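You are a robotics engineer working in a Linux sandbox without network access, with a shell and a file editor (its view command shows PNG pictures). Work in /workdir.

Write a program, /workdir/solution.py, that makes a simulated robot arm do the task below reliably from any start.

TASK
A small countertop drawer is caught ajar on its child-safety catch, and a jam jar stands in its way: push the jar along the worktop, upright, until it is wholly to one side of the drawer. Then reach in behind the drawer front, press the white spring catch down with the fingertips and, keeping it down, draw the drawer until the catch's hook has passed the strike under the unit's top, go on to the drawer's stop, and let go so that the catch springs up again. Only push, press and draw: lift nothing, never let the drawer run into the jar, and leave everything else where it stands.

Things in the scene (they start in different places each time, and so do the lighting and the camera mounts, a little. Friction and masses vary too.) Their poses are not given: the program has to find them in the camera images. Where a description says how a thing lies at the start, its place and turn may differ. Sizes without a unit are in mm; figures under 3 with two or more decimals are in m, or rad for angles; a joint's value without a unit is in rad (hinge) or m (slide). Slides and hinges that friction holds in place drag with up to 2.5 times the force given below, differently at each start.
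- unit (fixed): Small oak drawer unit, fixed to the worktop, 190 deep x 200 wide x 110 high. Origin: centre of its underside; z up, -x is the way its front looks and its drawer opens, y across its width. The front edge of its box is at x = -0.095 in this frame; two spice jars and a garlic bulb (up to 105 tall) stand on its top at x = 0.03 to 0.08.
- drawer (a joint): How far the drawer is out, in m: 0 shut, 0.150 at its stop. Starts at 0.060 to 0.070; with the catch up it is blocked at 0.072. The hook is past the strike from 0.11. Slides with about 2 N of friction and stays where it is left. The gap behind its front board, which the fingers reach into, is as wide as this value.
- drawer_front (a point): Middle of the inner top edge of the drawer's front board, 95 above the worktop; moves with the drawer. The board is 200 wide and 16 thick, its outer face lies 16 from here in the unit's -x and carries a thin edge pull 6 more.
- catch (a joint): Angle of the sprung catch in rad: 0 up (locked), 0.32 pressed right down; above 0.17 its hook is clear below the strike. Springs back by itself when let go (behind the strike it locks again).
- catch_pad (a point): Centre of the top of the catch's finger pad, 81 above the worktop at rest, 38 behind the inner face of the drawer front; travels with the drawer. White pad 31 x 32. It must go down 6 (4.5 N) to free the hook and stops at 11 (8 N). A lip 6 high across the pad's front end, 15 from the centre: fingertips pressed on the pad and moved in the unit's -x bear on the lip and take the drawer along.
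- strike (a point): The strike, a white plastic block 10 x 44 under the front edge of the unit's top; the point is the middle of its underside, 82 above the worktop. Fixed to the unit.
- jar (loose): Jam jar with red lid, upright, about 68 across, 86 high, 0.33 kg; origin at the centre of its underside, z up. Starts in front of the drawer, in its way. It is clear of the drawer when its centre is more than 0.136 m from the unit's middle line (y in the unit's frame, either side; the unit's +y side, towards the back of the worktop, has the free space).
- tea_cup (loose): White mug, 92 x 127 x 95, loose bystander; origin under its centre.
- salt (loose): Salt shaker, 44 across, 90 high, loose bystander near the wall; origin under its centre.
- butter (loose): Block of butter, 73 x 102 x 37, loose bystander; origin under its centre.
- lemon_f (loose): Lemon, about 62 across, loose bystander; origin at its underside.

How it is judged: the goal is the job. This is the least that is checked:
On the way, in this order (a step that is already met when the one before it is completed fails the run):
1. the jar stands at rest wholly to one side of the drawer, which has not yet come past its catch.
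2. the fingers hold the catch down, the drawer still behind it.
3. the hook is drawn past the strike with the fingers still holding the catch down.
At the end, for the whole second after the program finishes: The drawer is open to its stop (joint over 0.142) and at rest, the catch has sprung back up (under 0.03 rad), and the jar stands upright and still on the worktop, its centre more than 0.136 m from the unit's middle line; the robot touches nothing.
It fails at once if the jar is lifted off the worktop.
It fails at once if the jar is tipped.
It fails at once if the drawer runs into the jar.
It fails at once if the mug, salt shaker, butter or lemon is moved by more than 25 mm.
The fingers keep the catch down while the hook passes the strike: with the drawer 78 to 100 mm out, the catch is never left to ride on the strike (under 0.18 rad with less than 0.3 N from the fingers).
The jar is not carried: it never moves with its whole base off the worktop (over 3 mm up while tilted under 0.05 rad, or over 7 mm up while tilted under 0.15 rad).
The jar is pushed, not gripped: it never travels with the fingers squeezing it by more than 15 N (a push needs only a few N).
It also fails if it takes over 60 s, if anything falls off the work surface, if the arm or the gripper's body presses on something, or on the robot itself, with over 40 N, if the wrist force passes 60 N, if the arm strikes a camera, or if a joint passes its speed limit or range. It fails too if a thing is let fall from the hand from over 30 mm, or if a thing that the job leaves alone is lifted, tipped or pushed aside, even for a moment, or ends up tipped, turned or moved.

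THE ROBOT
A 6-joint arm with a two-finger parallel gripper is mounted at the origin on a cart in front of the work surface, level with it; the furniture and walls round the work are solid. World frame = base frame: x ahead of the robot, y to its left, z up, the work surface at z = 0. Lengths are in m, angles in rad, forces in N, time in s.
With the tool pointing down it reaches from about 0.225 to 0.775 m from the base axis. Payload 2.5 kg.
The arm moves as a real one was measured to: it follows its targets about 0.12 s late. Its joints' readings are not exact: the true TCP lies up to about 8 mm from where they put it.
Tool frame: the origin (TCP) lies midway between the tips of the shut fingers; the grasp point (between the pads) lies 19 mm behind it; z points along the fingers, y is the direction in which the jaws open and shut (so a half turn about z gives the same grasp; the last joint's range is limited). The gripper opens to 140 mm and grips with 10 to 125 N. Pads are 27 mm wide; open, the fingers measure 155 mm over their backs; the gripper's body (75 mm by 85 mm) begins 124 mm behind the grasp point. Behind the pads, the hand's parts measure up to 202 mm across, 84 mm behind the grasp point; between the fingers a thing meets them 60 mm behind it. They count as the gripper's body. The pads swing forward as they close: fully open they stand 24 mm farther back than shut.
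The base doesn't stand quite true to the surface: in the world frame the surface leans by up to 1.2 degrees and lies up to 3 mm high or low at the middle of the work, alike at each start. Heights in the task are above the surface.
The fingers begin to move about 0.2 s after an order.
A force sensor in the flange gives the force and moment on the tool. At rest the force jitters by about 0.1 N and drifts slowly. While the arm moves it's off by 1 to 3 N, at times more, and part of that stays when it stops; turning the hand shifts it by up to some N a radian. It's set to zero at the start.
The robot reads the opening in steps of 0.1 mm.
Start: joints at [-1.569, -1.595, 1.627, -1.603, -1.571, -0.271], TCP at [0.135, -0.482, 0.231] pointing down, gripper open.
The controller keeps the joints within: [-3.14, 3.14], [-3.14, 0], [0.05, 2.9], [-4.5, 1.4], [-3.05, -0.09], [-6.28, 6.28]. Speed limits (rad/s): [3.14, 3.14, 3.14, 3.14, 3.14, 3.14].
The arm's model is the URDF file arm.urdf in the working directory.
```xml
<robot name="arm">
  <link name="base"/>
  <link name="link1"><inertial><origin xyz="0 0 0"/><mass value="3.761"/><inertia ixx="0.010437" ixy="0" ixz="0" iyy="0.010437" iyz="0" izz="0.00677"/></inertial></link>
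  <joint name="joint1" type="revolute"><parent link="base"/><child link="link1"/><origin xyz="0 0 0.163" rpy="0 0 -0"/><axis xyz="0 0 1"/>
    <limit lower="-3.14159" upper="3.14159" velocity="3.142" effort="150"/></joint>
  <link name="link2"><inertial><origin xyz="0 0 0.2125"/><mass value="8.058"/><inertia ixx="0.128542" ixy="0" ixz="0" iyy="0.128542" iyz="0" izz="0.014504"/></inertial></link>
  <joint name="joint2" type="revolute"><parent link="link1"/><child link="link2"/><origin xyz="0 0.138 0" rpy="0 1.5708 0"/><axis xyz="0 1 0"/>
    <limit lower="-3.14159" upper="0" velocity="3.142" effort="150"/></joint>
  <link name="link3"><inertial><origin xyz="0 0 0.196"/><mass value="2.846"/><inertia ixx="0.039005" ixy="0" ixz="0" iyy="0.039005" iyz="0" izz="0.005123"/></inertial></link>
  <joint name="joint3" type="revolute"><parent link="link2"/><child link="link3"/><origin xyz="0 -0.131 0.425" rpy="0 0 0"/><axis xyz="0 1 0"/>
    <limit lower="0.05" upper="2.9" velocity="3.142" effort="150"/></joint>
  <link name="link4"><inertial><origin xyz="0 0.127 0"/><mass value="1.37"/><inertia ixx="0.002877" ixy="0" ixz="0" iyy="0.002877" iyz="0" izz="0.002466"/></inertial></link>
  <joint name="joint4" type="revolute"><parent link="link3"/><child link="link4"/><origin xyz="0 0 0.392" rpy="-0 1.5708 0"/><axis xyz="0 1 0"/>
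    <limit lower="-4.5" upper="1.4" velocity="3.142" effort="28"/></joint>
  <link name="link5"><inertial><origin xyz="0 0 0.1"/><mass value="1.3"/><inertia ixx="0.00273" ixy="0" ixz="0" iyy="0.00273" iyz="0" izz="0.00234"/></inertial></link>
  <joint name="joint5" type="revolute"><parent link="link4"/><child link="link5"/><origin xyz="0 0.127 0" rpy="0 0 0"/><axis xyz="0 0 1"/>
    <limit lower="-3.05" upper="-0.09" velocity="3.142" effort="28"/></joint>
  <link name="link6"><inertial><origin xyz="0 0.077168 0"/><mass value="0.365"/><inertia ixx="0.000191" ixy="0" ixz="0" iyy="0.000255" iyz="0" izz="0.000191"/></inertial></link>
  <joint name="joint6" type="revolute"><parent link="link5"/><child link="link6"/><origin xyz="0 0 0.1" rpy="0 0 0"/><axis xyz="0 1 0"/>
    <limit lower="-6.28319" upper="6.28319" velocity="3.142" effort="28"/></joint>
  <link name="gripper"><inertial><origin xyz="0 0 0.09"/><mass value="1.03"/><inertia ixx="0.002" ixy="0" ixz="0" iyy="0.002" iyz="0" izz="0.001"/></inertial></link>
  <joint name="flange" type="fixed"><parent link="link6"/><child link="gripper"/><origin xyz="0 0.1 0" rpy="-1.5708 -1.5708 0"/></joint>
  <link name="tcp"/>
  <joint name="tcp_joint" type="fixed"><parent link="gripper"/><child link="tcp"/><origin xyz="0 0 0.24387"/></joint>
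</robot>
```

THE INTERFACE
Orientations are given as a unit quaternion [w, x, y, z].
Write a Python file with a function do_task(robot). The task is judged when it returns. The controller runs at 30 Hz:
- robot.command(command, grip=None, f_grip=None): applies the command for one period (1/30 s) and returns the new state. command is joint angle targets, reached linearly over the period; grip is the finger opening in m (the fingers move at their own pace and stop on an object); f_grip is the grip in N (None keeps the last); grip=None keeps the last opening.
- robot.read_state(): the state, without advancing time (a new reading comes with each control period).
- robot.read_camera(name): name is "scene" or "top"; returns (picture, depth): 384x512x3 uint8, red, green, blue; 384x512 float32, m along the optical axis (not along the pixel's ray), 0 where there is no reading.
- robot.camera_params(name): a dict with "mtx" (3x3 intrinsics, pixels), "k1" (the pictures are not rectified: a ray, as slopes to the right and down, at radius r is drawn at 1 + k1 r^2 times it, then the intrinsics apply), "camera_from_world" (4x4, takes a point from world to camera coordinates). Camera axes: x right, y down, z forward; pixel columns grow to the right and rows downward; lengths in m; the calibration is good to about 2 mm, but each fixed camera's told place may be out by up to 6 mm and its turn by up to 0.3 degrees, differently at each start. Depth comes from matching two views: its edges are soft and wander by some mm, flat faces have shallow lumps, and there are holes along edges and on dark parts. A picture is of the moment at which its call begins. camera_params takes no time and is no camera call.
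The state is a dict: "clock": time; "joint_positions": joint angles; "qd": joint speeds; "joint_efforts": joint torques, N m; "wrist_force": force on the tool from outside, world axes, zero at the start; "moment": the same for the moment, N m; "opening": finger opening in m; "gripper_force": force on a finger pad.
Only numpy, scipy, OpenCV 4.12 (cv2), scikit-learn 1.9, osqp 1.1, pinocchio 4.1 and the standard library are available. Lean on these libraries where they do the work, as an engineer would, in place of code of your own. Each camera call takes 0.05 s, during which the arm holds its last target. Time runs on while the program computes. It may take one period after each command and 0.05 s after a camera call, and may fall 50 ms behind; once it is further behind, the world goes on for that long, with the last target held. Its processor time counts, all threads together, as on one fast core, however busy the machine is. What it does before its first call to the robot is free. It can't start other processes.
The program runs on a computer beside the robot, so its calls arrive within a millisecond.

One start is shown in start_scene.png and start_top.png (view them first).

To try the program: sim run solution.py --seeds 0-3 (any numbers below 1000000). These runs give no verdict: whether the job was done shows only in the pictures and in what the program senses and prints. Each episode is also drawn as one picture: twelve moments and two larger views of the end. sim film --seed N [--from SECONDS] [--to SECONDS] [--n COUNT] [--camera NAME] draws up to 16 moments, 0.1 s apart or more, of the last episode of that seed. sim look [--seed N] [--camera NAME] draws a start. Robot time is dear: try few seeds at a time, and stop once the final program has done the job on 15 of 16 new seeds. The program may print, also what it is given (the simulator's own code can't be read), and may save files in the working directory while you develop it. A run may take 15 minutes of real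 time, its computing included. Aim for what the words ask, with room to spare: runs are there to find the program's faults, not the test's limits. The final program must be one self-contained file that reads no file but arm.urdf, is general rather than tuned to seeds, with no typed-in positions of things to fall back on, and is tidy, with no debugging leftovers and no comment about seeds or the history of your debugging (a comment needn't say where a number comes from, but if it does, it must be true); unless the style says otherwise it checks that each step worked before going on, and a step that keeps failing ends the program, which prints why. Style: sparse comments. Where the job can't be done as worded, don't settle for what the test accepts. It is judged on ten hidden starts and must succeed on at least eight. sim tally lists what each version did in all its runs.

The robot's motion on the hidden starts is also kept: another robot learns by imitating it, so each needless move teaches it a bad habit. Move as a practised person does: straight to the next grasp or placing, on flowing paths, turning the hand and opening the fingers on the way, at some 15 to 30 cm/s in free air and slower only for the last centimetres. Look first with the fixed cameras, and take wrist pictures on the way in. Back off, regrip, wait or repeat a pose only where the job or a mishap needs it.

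View /workdir/start_scene.png

View /workdir/start_top.png

```bash
cd /workdir; ls -la; sim --help; sim run --help; sim look --help; sim film --help; nproc; python -c "import matplotlib; print(1)"
```

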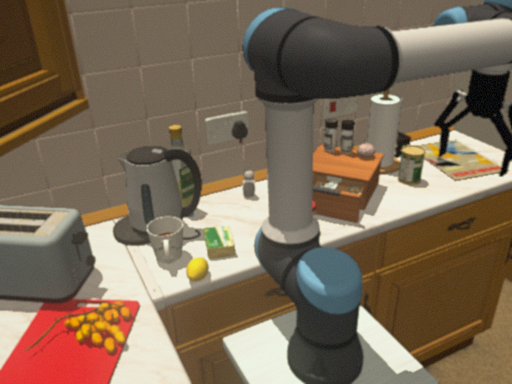

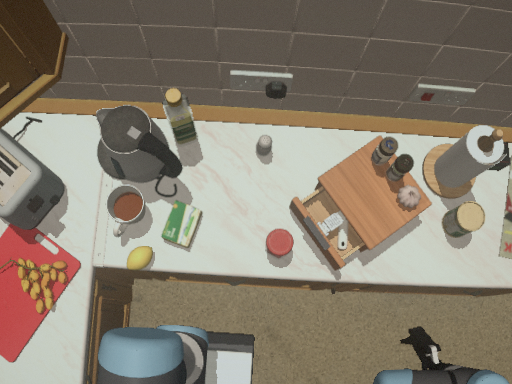

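```text
total 636
drwxr-xr-x  3 agent agent   4096 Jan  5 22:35 .
drwxr-xr-x 23 root  root    4096 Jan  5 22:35 ..
-rw-r--r--  1 agent agent   2854 Jan  1  1970 arm.urdf
drwxr-xr-x  2 agent agent   4096 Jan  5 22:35 pics
-rw-r--r--  1 agent agent 324540 Jan  1  1970 start_scene.png
-rw-r--r--  1 agent agent 305464 Jan  1  1970 start_top.png
usage: sim [-h] {run,look,film,tally} ...

positional arguments:
  {run,look,film,tally}

options:
  -h, --help            show this help message and exit
usage: sim run [-h] [--seeds SEEDS] [--film] program

positional arguments:
  program

options:
  -h, --help     show this help message and exit
  --seeds SEEDS
  --film
usage: sim look [-h] [--seed SEED] [--camera CAMERA]

options:
  -h, --help       show this help message and exit
  --seed SEED
  --camera CAMERA
usage: sim film [-h] [--seed SEED] [--from START] [--to STOP] [--n N]
                [--camera CAMERA]

options:
  -h, --help       show this help message and exit
  --seed SEED
  --from START
  --to STOP
  --n N
  --camera CAMERA
4
Traceback (most recent call last):
  File "<string>", line 1, in <module>
    import matplotlib; print(1)
    ^^^^^^^^^^^^^^^^^
ModuleNotFoundError: No module named 'matplotlib'
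```

```bash
cd /workdir; mkdir -p data; cat > grab.py <<'E'
import numpy as np, pickle, glob, time
def do_task(robot):
    d={'state':robot.read_state()}
    for n in ('top','scene'):
        d[n]=dict(p=robot.camera_params(n),f=[robot.read_camera(n) for _ in range(3)])
    fn='data/g%d.pkl'%(time.time_ns())
    pickle.dump(d,open(fn,'wb')); print(fn); print(d['top']['p'],d['scene']['p'],d['state'])
E
sim run grab.py --seeds 0-5; ls data pics; sim tally
```

```text
seed 0: ran (1.6 s)
  peaks (forces smoothed over 0.04 s; joint_speed as a share of its limit): {'wrist_N': 0.02, 'joint_speed': 0.0}
  printed:
    data/g1799188574290662424.pkl
    {'mtx': array([[550.82096086,   0.        , 246.65548281],
           [  0.        , 550.82096086, 186.06612261],
           [  0.        ,   0.        ,   1.        ]]), 'k1': -0.2085728610751547, 'camera_from_world': array([[-0.0041406 , -0.99992408, -0.01160558, -0.1139997 ],
           [-0.97410077,  0.00665692, -0.2260163 ,  0.53934201],
           [ 0.2260764 ,  0.01036916, -0.97405438,  1.27574657],
           [ 0.        ,  0.        ,  0.        ,  1.        ]])} {'mtx': array([[491.31837444,   0.        , 257.6186316 ],
           [  0.        , 491.31837444, 193.59363171],
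           [  0.        ,   0.        ,   1.        ]]), 'k1': 0.023103475187952593, 'camera_from_world': array([[-0.46461698, -0.88449882, -0.0423427 ,  0.10319567],
           [-0.4245708 ,  0.26447473, -0.86590574,  0.31808216],
           [ 0.77709117, -0.38433704, -0.49841183,  0.97256416],
           [ 0.        ,  0.        ,  0.        ,  1.        ]])} {'clock': 0.0, 'joint_positions': array([-1.5693  , -1.5945  ,  1.6272  , -1.6035  , -1.5708  , -0.271308]), 'qd': array([ 0.00105624, -0.00089397, -0.00338684, -0.0004473 , -0.00293183,
            0.00021764]), 'joint_efforts': array([-4.67865404e-01, -2.19077899e+01, -2.37559464e+01, -2.69609855e+00,
           -2.75815275e-02,  6.91880158e-03]), 'wrist_force': array([0., 0., 0.]), 'moment': array([-3.48337114e-05, -4.90121448e-04,  2.96479561e-04]), 'gripper_force': 0.0, 'opening': 0.139997}
seed 1: ran (1.6 s)
  peaks (forces smoothed over 0.04 s; joint_speed as a share of its limit): {'wrist_N': 0.02, 'joint_speed': 0.0}
  printed:
    data/g1799188574149789063.pkl
    {'mtx': array([[550.82096086,   0.        , 246.65548281],
           [  0.        , 550.82096086, 186.06612261],
           [  0.        ,   0.        ,   1.        ]]), 'k1': -0.2085728610751547, 'camera_from_world': array([[-0.01893373, -0.99977338, -0.00973183, -0.12371482],
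           [-0.97916532,  0.02050998, -0.20202628,  0.50876791],
           [ 0.2021801 ,  0.00570396, -0.97933175,  1.28355105],
           [ 0.        ,  0.        ,  0.        ,  1.        ]])} {'mtx': array([[491.31837444,   0.        , 257.6186316 ],
           [  0.        , 491.31837444, 193.59363171],
           [  0.        ,   0.        ,   1.        ]]), 'k1': 0.023103475187952593, 'camera_from_world': array([[-0.43584947, -0.89974994, -0.02202929,  0.13356258],
           [-0.43774633,  0.23330877, -0.86830016,  0.32971141],
           [ 0.78639264, -0.36880492, -0.49554974,  0.96539992],
           [ 0.        ,  0.        ,  0.        ,  1.        ]])} {'clock': 0.0, 'joint_positions': array([-1.5693  , -1.5945  ,  1.6272  , -1.6035  , -1.5708  , -0.271296]), 'qd': array([-0.00065927,  0.00031535, -0.00302095,  0.00048193,  0.00184191,
            0.00238222]), 'joint_efforts': array([-4.64106313e-01, -2.19305211e+01, -2.37473668e+01, -2.69352421e+00,
           -8.42603671e-03,  1.61275463e-02]), 'wrist_force': array([0., 0., 0.]), 'moment': array([0.00568079, 0.00378697, 0.00214058]), 'gripper_force': 0.0, 'opening': 0.139997}
seed 2: ran (1.6 s)
  peaks (forces smoothed over 0.04 s; joint_speed as a share of its limit): {'wrist_N': 0.02, 'joint_speed': 0.0}
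  printed:
    data/g1799188577652540908.pkl
    {'mtx': array([[550.82096086,   0.        , 246.65548281],
           [  0.        , 550.82096086, 186.06612261],
           [  0.        ,   0.        ,   1.        ]]), 'k1': -0.2085728610751547, 'camera_from_world': array([[-0.02437855, -0.99948393, -0.02091813, -0.11481773],
           [-0.97497652,  0.02839534, -0.22048693,  0.52677791],
           [ 0.22096712,  0.01501954, -0.9751656 ,  1.30588992],
           [ 0.        ,  0.        ,  0.        ,  1.        ]])} {'mtx': array([[491.31837444,   0.        , 257.6186316 ],
           [  0.        , 491.31837444, 193.59363171],
           [  0.        ,   0.        ,   1.        ]]), 'k1': 0.023103475187952593, 'camera_from_world': array([[-0.44215132, -0.89679541, -0.01613093,  0.09837076],
           [-0.4425872 ,  0.23378275, -0.86571485,  0.32467795],
           [ 0.78014023, -0.37563762, -0.50027752,  0.98025795],
           [ 0.        ,  0.        ,  0.        ,  1.        ]])} {'clock': 0.0, 'joint_positions': array([-1.5693  , -1.5945  ,  1.6272  , -1.6035  , -1.5708  , -0.271296]), 'qd': array([-0.00096864, -0.00123352,  0.00067503,  0.00148024,  0.00063986,
           -0.00160649]), 'joint_efforts': array([-4.67803131e-01, -2.19458012e+01, -2.37566238e+01, -2.69644412e+00,
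           -2.60086048e-02, -1.25018554e-02]), 'wrist_force': array([0., 0., 0.]), 'moment': array([-8.72065146e-05,  8.25294135e-04,  6.22348903e-04]), 'gripper_force': 0.0, 'opening': 0.139997}
seed 3: ran (1.6 s)
  peaks (forces smoothed over 0.04 s; joint_speed as a share of its limit): {'wrist_N': 0.02, 'joint_speed': 0.0}
  printed:
    data/g1799188574142445788.pkl
    {'mtx': array([[550.82096086,   0.        , 246.65548281],
           [  0.        , 550.82096086, 186.06612261],
           [  0.        ,   0.        ,   1.        ]]), 'k1': -0.2085728610751547, 'camera_from_world': array([[-0.01211841, -0.99976292, -0.01809007, -0.12177327],
           [-0.97784738,  0.01562969, -0.20873481,  0.52316162],
           [ 0.20896806,  0.0151598 , -0.97780495,  1.30425198],
           [ 0.        ,  0.        ,  0.        ,  1.        ]])} {'mtx': array([[491.31837444,   0.        , 257.6186316 ],
           [  0.        , 491.31837444, 193.59363171],
           [  0.        ,   0.        ,   1.        ]]), 'k1': 0.023103475187952593, 'camera_from_world': array([[-0.42309553, -0.90607075,  0.00509605,  0.11102125],
           [-0.4506067 ,  0.20552758, -0.86874163,  0.33896355],
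           [ 0.786094  , -0.36985701, -0.49523935,  0.97667467],
           [ 0.        ,  0.        ,  0.        ,  1.        ]])} {'clock': 0.0, 'joint_positions': array([-1.5693  , -1.5945  ,  1.6272  , -1.6035  , -1.570788, -0.271296]), 'qd': array([-0.00137718,  0.00111754, -0.00063104,  0.00197407, -0.0013534 ,
           -0.00102392]), 'joint_efforts': array([-4.82311692e-01, -2.19714734e+01, -2.37605291e+01, -2.67699630e+00,
           -1.78285488e-02, -2.50098258e-03]), 'wrist_force': array([0., 0., 0.]), 'moment': array([-0.00447217,  0.00070046,  0.00340925]), 'gripper_force': 0.0, 'opening': 0.139997}
seed 4: ran (1.6 s)
  peaks (forces smoothed over 0.04 s; joint_speed as a share of its limit): {'wrist_N': 0.02, 'joint_speed': 0.0}
  printed:
    data/g1799188581137503861.pkl
    {'mtx': array([[550.82096086,   0.        , 246.65548281],
           [  0.        , 550.82096086, 186.06612261],
           [  0.        ,   0.        ,   1.        ]]), 'k1': -0.2085728610751547, 'camera_from_world': array([[-0.07113078, -0.9972719 , -0.01972756, -0.09909958],
           [-0.97113975,  0.07375377, -0.22682146,  0.54961468],
           [ 0.22765765,  0.00302423, -0.97373654,  1.26573841],
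           [ 0.        ,  0.        ,  0.        ,  1.        ]])} {'mtx': array([[491.31837444,   0.        , 257.6186316 ],
           [  0.        , 491.31837444, 193.59363171],
           [  0.        ,   0.        ,   1.        ]]), 'k1': 0.023103475187952593, 'camera_from_world': array([[-0.44597142, -0.89498714, -0.01036851,  0.11820065],
           [-0.45065505,  0.23453974, -0.86133683,  0.33222209],
           [ 0.77331722, -0.37945899, -0.50792849,  0.98812106],
           [ 0.        ,  0.        ,  0.        ,  1.        ]])} {'clock': 0.0, 'joint_positions': array([-1.5693  , -1.5945  ,  1.6272  , -1.6035  , -1.5708  , -0.271296]), 'qd': array([-0.00045542,  0.00046549, -0.00160816, -0.00052216, -0.00200832,
            0.00080774]), 'joint_efforts': array([-4.70826238e-01, -2.19592511e+01, -2.37606067e+01, -2.68956984e+00,
           -4.15112386e-02, -9.50102202e-03]), 'wrist_force': array([0., 0., 0.]), 'moment': array([ 0.00079333, -0.00148379,  0.00694339]), 'gripper_force': 0.0, 'opening': 0.139997}
seed 5: ran (1.6 s)
  peaks (forces smoothed over 0.04 s; joint_speed as a share of its limit): {'wrist_N': 0.02, 'joint_speed': 0.0}
  printed:
    data/g1799188581065286089.pkl
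    {'mtx': array([[550.82096086,   0.        , 246.65548281],
           [  0.        , 550.82096086, 186.06612261],
           [  0.        ,   0.        ,   1.        ]]), 'k1': -0.2085728610751547, 'camera_from_world': array([[-0.03598992, -0.99921177, -0.01674997, -0.1124241 ],
           [-0.97184795,  0.03889967, -0.23237549,  0.53401243],
           [ 0.2328439 ,  0.00791525, -0.97248191,  1.29842065],
           [ 0.        ,  0.        ,  0.        ,  1.        ]])} {'mtx': array([[491.31837444,   0.        , 257.6186316 ],
           [  0.        , 491.31837444, 193.59363171],
           [  0.        ,   0.        ,   1.        ]]), 'k1': 0.023103475187952593, 'camera_from_world': array([[-0.44146048, -0.89686615, -0.02727184,  0.1375242 ],
           [-0.41619933,  0.23160115, -0.87928325,  0.34358645],
           [ 0.79491557, -0.37681828, -0.47551784,  0.96815749],
           [ 0.        ,  0.        ,  0.        ,  1.        ]])} {'clock': 0.0, 'joint_positions': array([-1.5693  , -1.5945  ,  1.6272  , -1.6035  , -1.5708  , -0.271308]), 'qd': array([ 4.89806507e-04,  2.49619208e-03, -2.11197763e-03, -1.62900144e-03,
           -9.87440379e-05,  1.78630632e-04]), 'joint_efforts': array([-4.69111587e-01, -2.19910220e+01, -2.37779694e+01, -2.68158013e+00,
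           -4.61637813e-02,  8.05529239e-03]), 'wrist_force': array([0., 0., 0.]), 'moment': array([-0.00668226, -0.00235022, -0.00057009]), 'gripper_force': 0.0, 'opening': 0.139997}
6 run
data:
g1799188574142445788.pkl
g1799188574149789063.pkl
g1799188574290662424.pkl
g1799188577652540908.pkl
g1799188581065286089.pkl
g1799188581137503861.pkl

pics:
version 1, grab.py: 6 runs, on seeds 0-5; peak wrist force 0 N, highest fall 0 mm, largest shift of a thing to be left alone 3 mm
The program as it stands hasn't run.
```

```bash
cd /workdir/data; mv g1799188574290662424.pkl s0.pkl; mv g1799188574149789063.pkl s1.pkl; mv g1799188577652540908.pkl s2.pkl; mv g1799188574142445788.pkl s3.pkl; mv g1799188581137503861.pkl s4.pkl; mv g1799188581065286089.pkl s5.pkl; cd ..
cat > v.py <<'E'
import pickle,cv2,numpy as np
A=[];B=[];C=[];S=[]
for s in range(6):
    d=pickle.load(open(f'data/s{s}.pkl','rb'))
    im,dp=d['top']['f'][0]
    A.append(im[...,::-1])
    B.append(cv2.resize(im[120:300,240:440,::-1],None,fx=3,fy=3,interpolation=cv2.INTER_CUBIC))
    S.append(cv2.resize(d['scene']['f'][0][0][100:280,230:430,::-1],None,fx=3,fy=3,interpolation=cv2.INTER_CUBIC))
    print(np.std(dp[200:230,210:240]-d['top']['f'][1][1][200:230,210:240]), np.std(im.astype(float)-d['top']['f'][1][0]))
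g=lambda A:np.vstack([np.hstack(A[:3]),np.hstack(A[3:])])
cv2.imwrite('pics/a.png',g(A));cv2.imwrite('pics/b.png',g(B));cv2.imwrite('pics/s.png',g(S))
E
python v.py; sim look --seed 0
```

View /workdir/pics/a.png

View /workdir/pics/b.png

View /workdir/pics/s.png

```text
0.2398557 2.357187518744903
0.21897486 2.3972431566641386
0.2819243 2.4337398585849135
0.13201244 2.434409232696433
0.10341414 2.3788438480658955
0.10560757 2.472922588670791
picture: /workdir/pics/look_1.png
```

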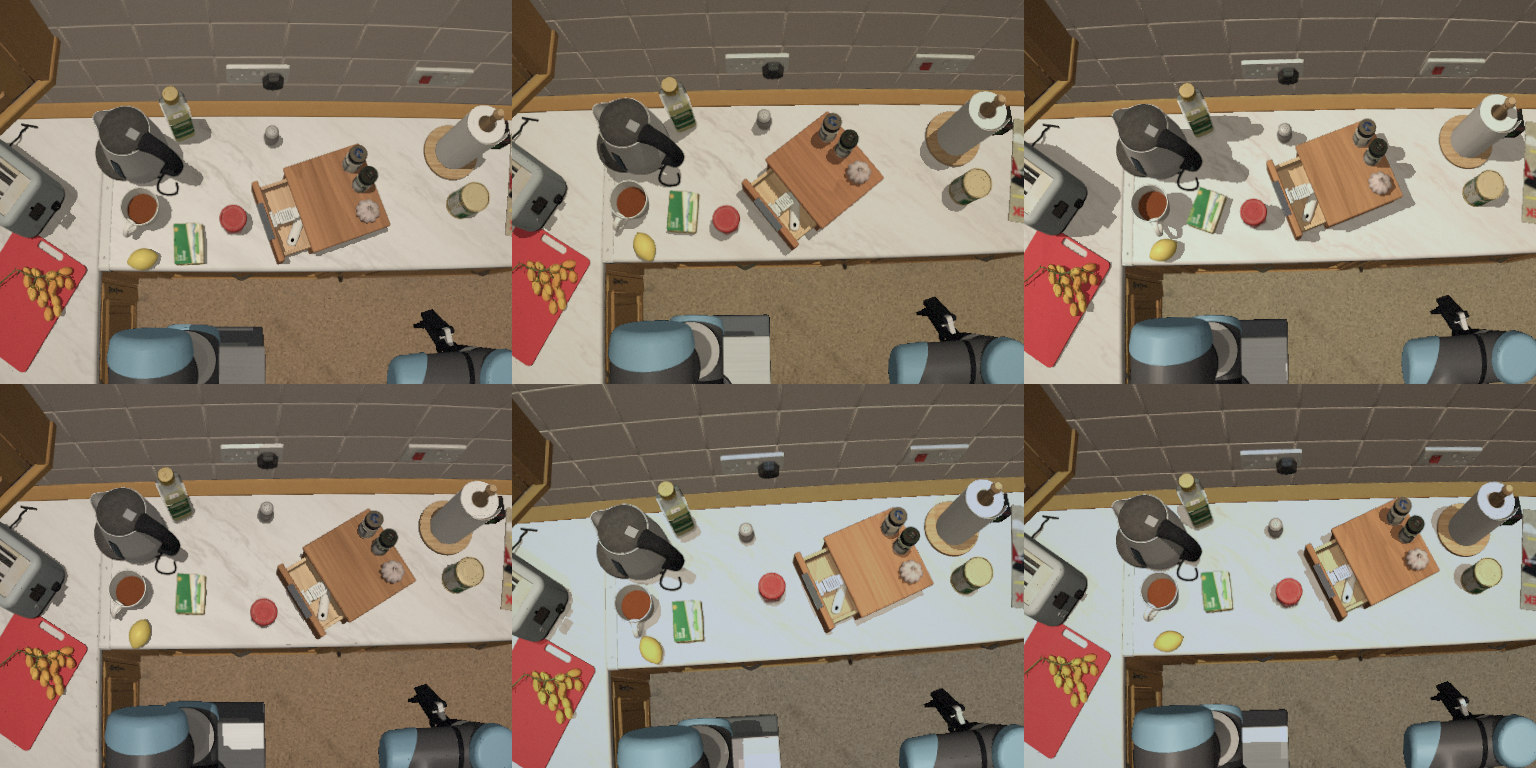

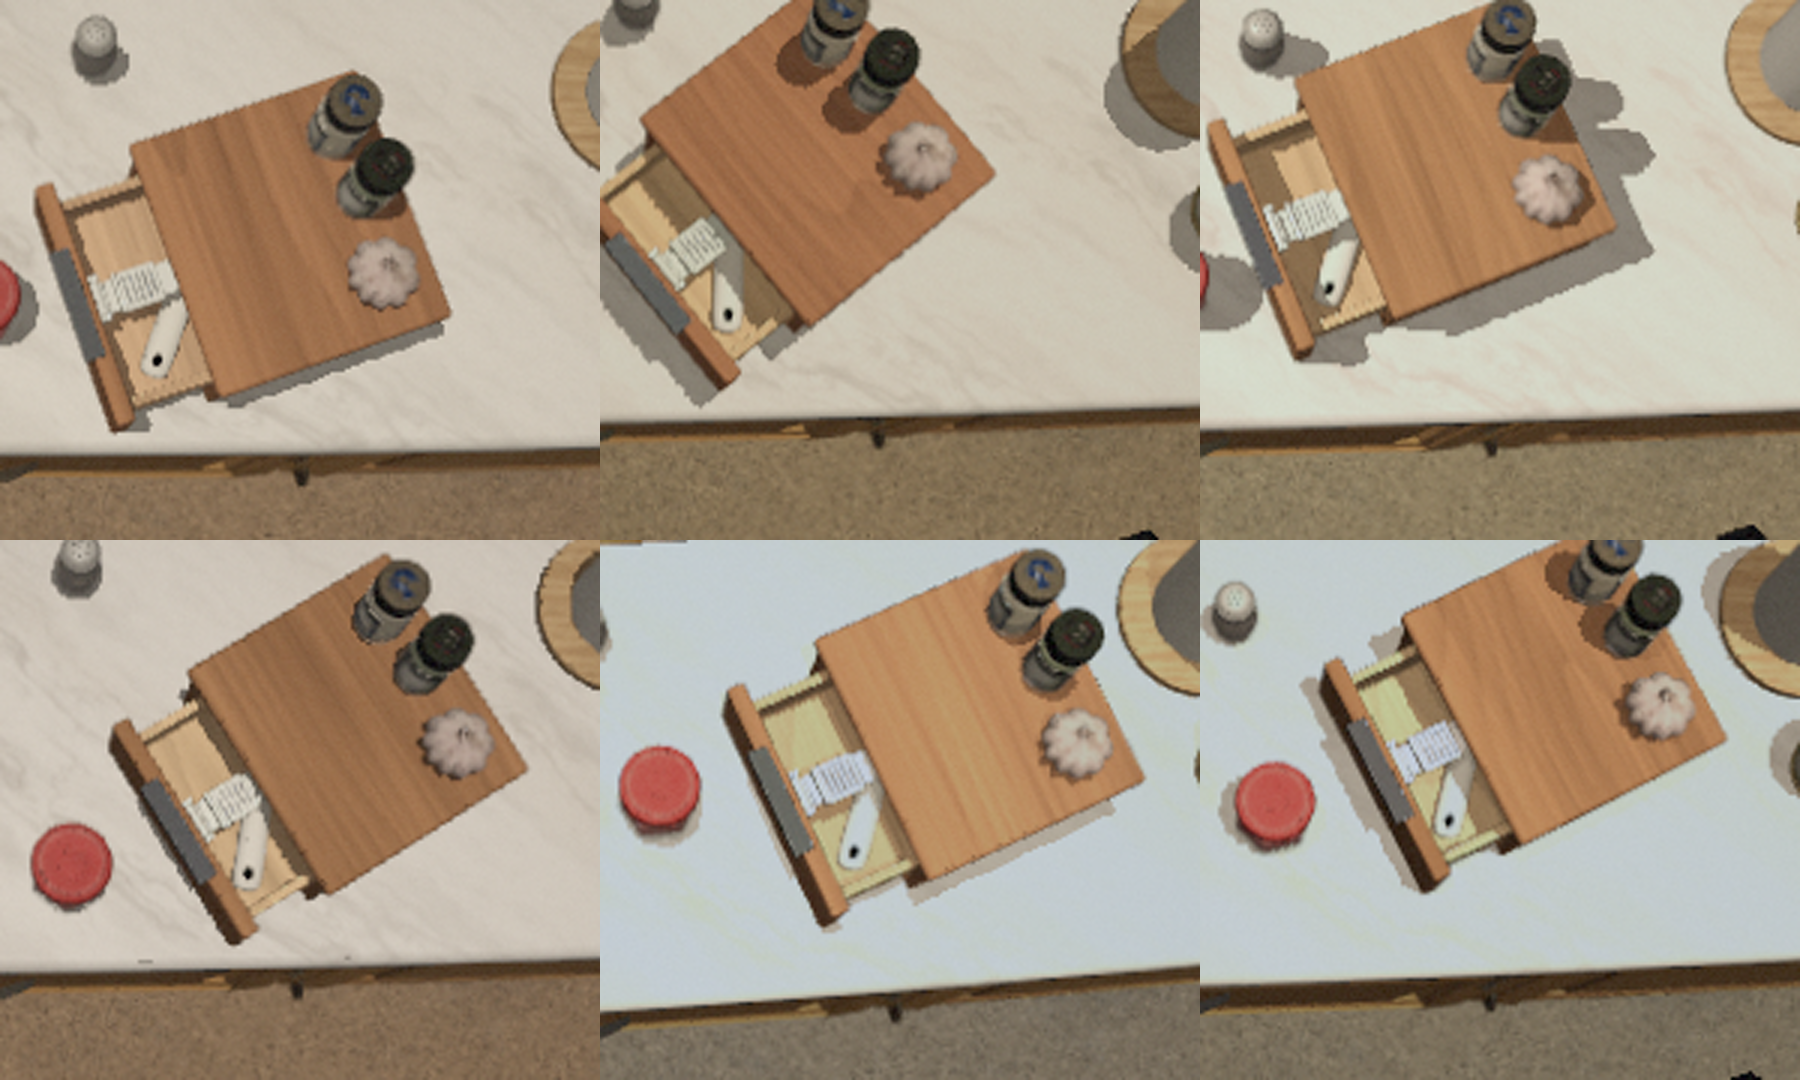

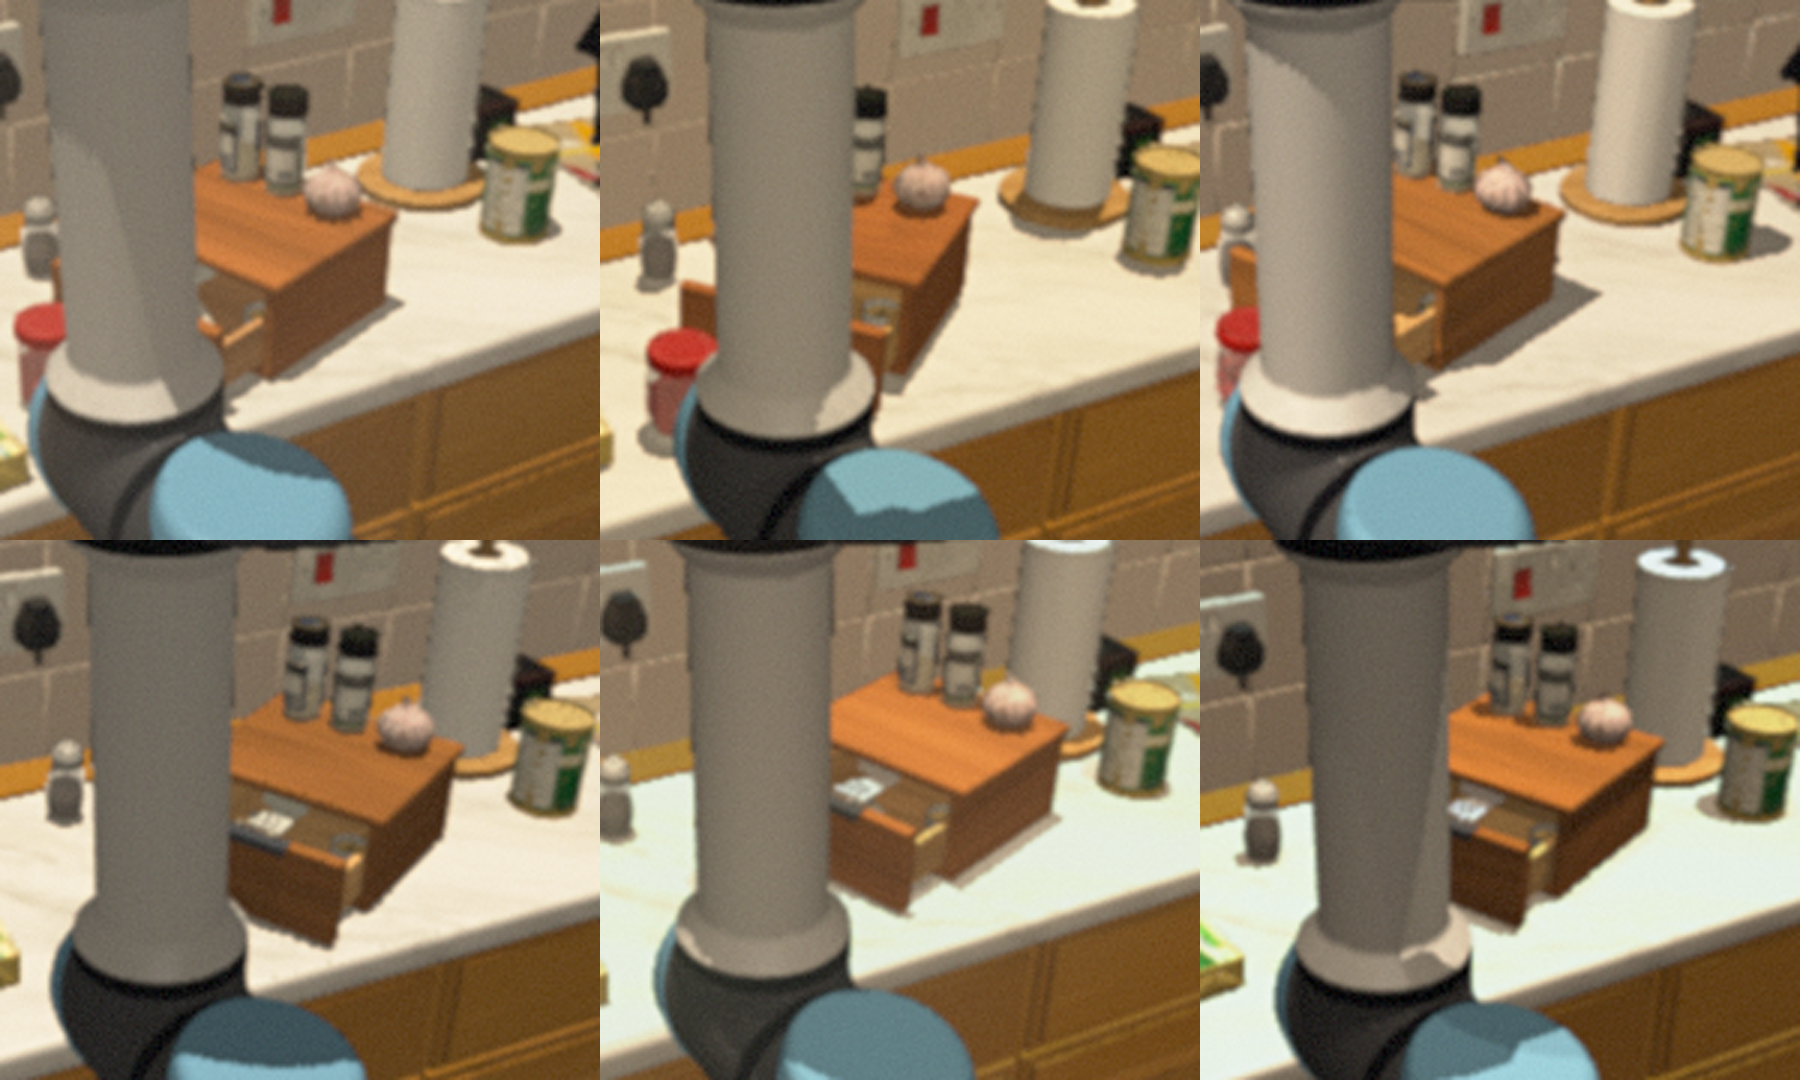

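```bash
cd /workdir; cat > v2.py <<'E'
import pickle,cv2,numpy as np
def rays(p):
    K=p['mtx'];v,u=np.mgrid[:384,:512]
    d=np.stack([(u-K[0,2])/K[0,0],(v-K[1,2])/K[1,1]],-1);r=d.copy()
    for _ in range(12): r=d/(1+p['k1']*(r**2).sum(-1,keepdims=True))
    T=np.linalg.inv(p['camera_from_world'])
    return np.dstack([r,np.ones(u.shape)])@T[:3,:3].T,T[:3,3]
if __name__=='__main__':
  B=[]
  for s in range(6):
    d=pickle.load(open(f'data/s{s}.pkl','rb'))
    for n in('scene','top'):
      R,o=rays(d[n]['p']);im,dp=d[n]['f'][0]
      P=o+R*dp[...,None]
      m=(dp>0)&(abs(P[...,2])<.025)&(P[...,0]>.35)&(P[...,0]<.75)&(abs(P[...,1]+.15)<.45)
      Q=P[m]
      for t in(.01,.005,.004,.004):
        A=np.c_[Q[:,:2]-[.5,-.15],np.ones(len(Q))];c=np.linalg.lstsq(A,Q[:,2],rcond=None)[0];e=Q[:,2]-A@c;Q=Q[abs(e)<t]
      d2=d[n]['f'][1][1]
      print(s,n,o.round(3),c.round(4),e.std().round(4),np.std((dp-d2)[m&(d2>0)]))
    h=P[...,2]-(P[...,:2]-[.5,-.15])@c[:2]-c[2]
    v=cv2.applyColorMap(np.clip((h+.01)/.14*255,0,255).astype('u1'),cv2.COLORMAP_TURBO);v[dp==0]=0
    B.append(cv2.resize(v[80:290,140:440],None,fx=2,fy=2,interpolation=0))
  cv2.imwrite('pics/b.png',np.vstack([np.hstack(B[:3]),np.hstack(B[3:])]))
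E
python v2.py
```

View /workdir/pics/b.png

View /workdir/pics/look_1.png

```text
0 scene [-0.573  0.381  0.765] [ 0.016   0.0159 -0.0051] 0.0019 0.0052651437
0 top [ 0.236 -0.131  1.363] [0.0118 0.014  0.0027] 0.0021 0.004662593
1 scene [-0.557  0.399  0.768] [ 0.0193  0.0182 -0.005 ] 0.0019 0.005637001
1 top [ 0.236 -0.141  1.359] [ 0.013   0.0166 -0.0021] 0.0021 0.0046721254
2 scene [-0.578  0.381  0.773] [ 0.0156  0.0171 -0.0057] 0.0019 0.0054338938
2 top [ 0.222 -0.149  1.387] [0.0156 0.0143 0.0007] 0.0021 0.0047064
3 scene [-0.568  0.392  0.778] [0.0132 0.0086 0.001 ] 0.0019 0.0051289573
3 top [ 0.238 -0.15   1.382] [ 0.0115  0.0093 -0.0023] 0.0021 0.0048462385
4 scene [-0.562  0.403  0.789] [ 0.0102  0.0135 -0.002 ] 0.0019 0.005406955
4 top [ 0.239 -0.143  1.355] [ 0.0118  0.0129 -0.0082] 0.0021 0.0048852116
5 scene [-0.566  0.409  0.766] [0.0128 0.0112 0.0007] 0.0019 0.0053130407
5 top [ 0.213 -0.143  1.385] [ 0.0161  0.0123 -0.0094] 0.0021 0.00492077
```

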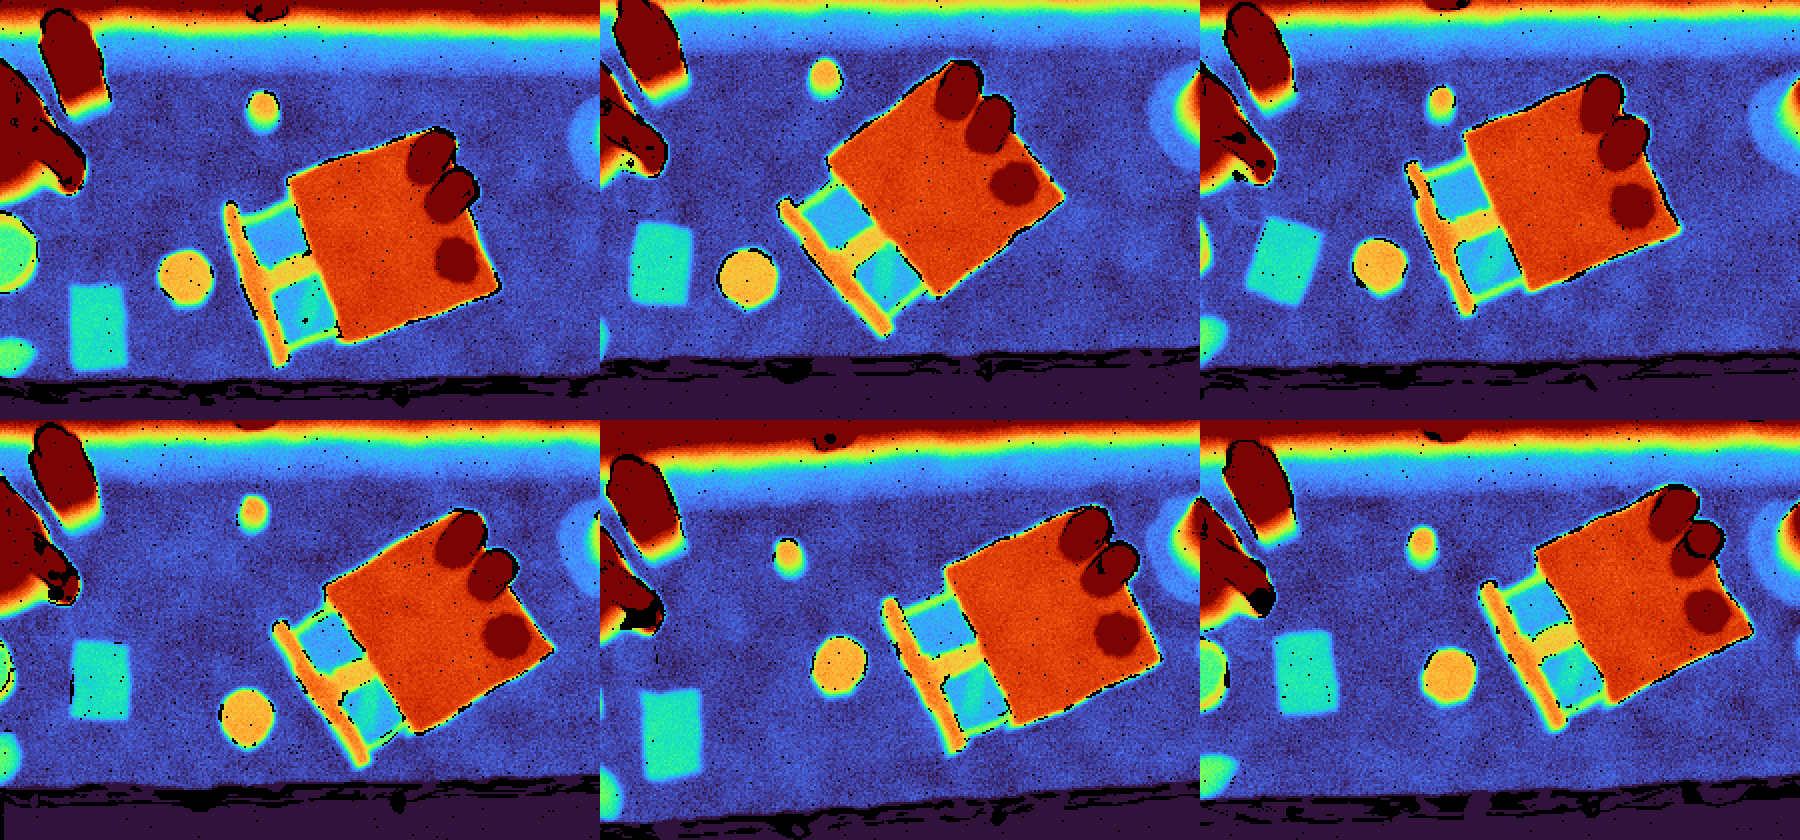

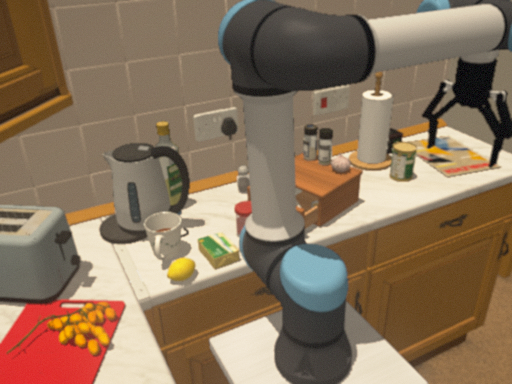

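```bash
cd /workdir; for s in $(seq 6 29); do sim look --seed $s --camera top; done >/dev/null; python -c "
import cv2,numpy as np
A=[cv2.putText(cv2.imread(f'pics/look_{i+2}.png')[70:310,100:440].copy(),str(i+6),(5,20),0,.7,(0,255,255),2) for i in range(24)]
cv2.imwrite('pics/a.png',np.vstack([np.hstack(A[i:i+6]) for i in range(0,24,6)]))"; rm pics/look_*
```

View /workdir/pics/a.png

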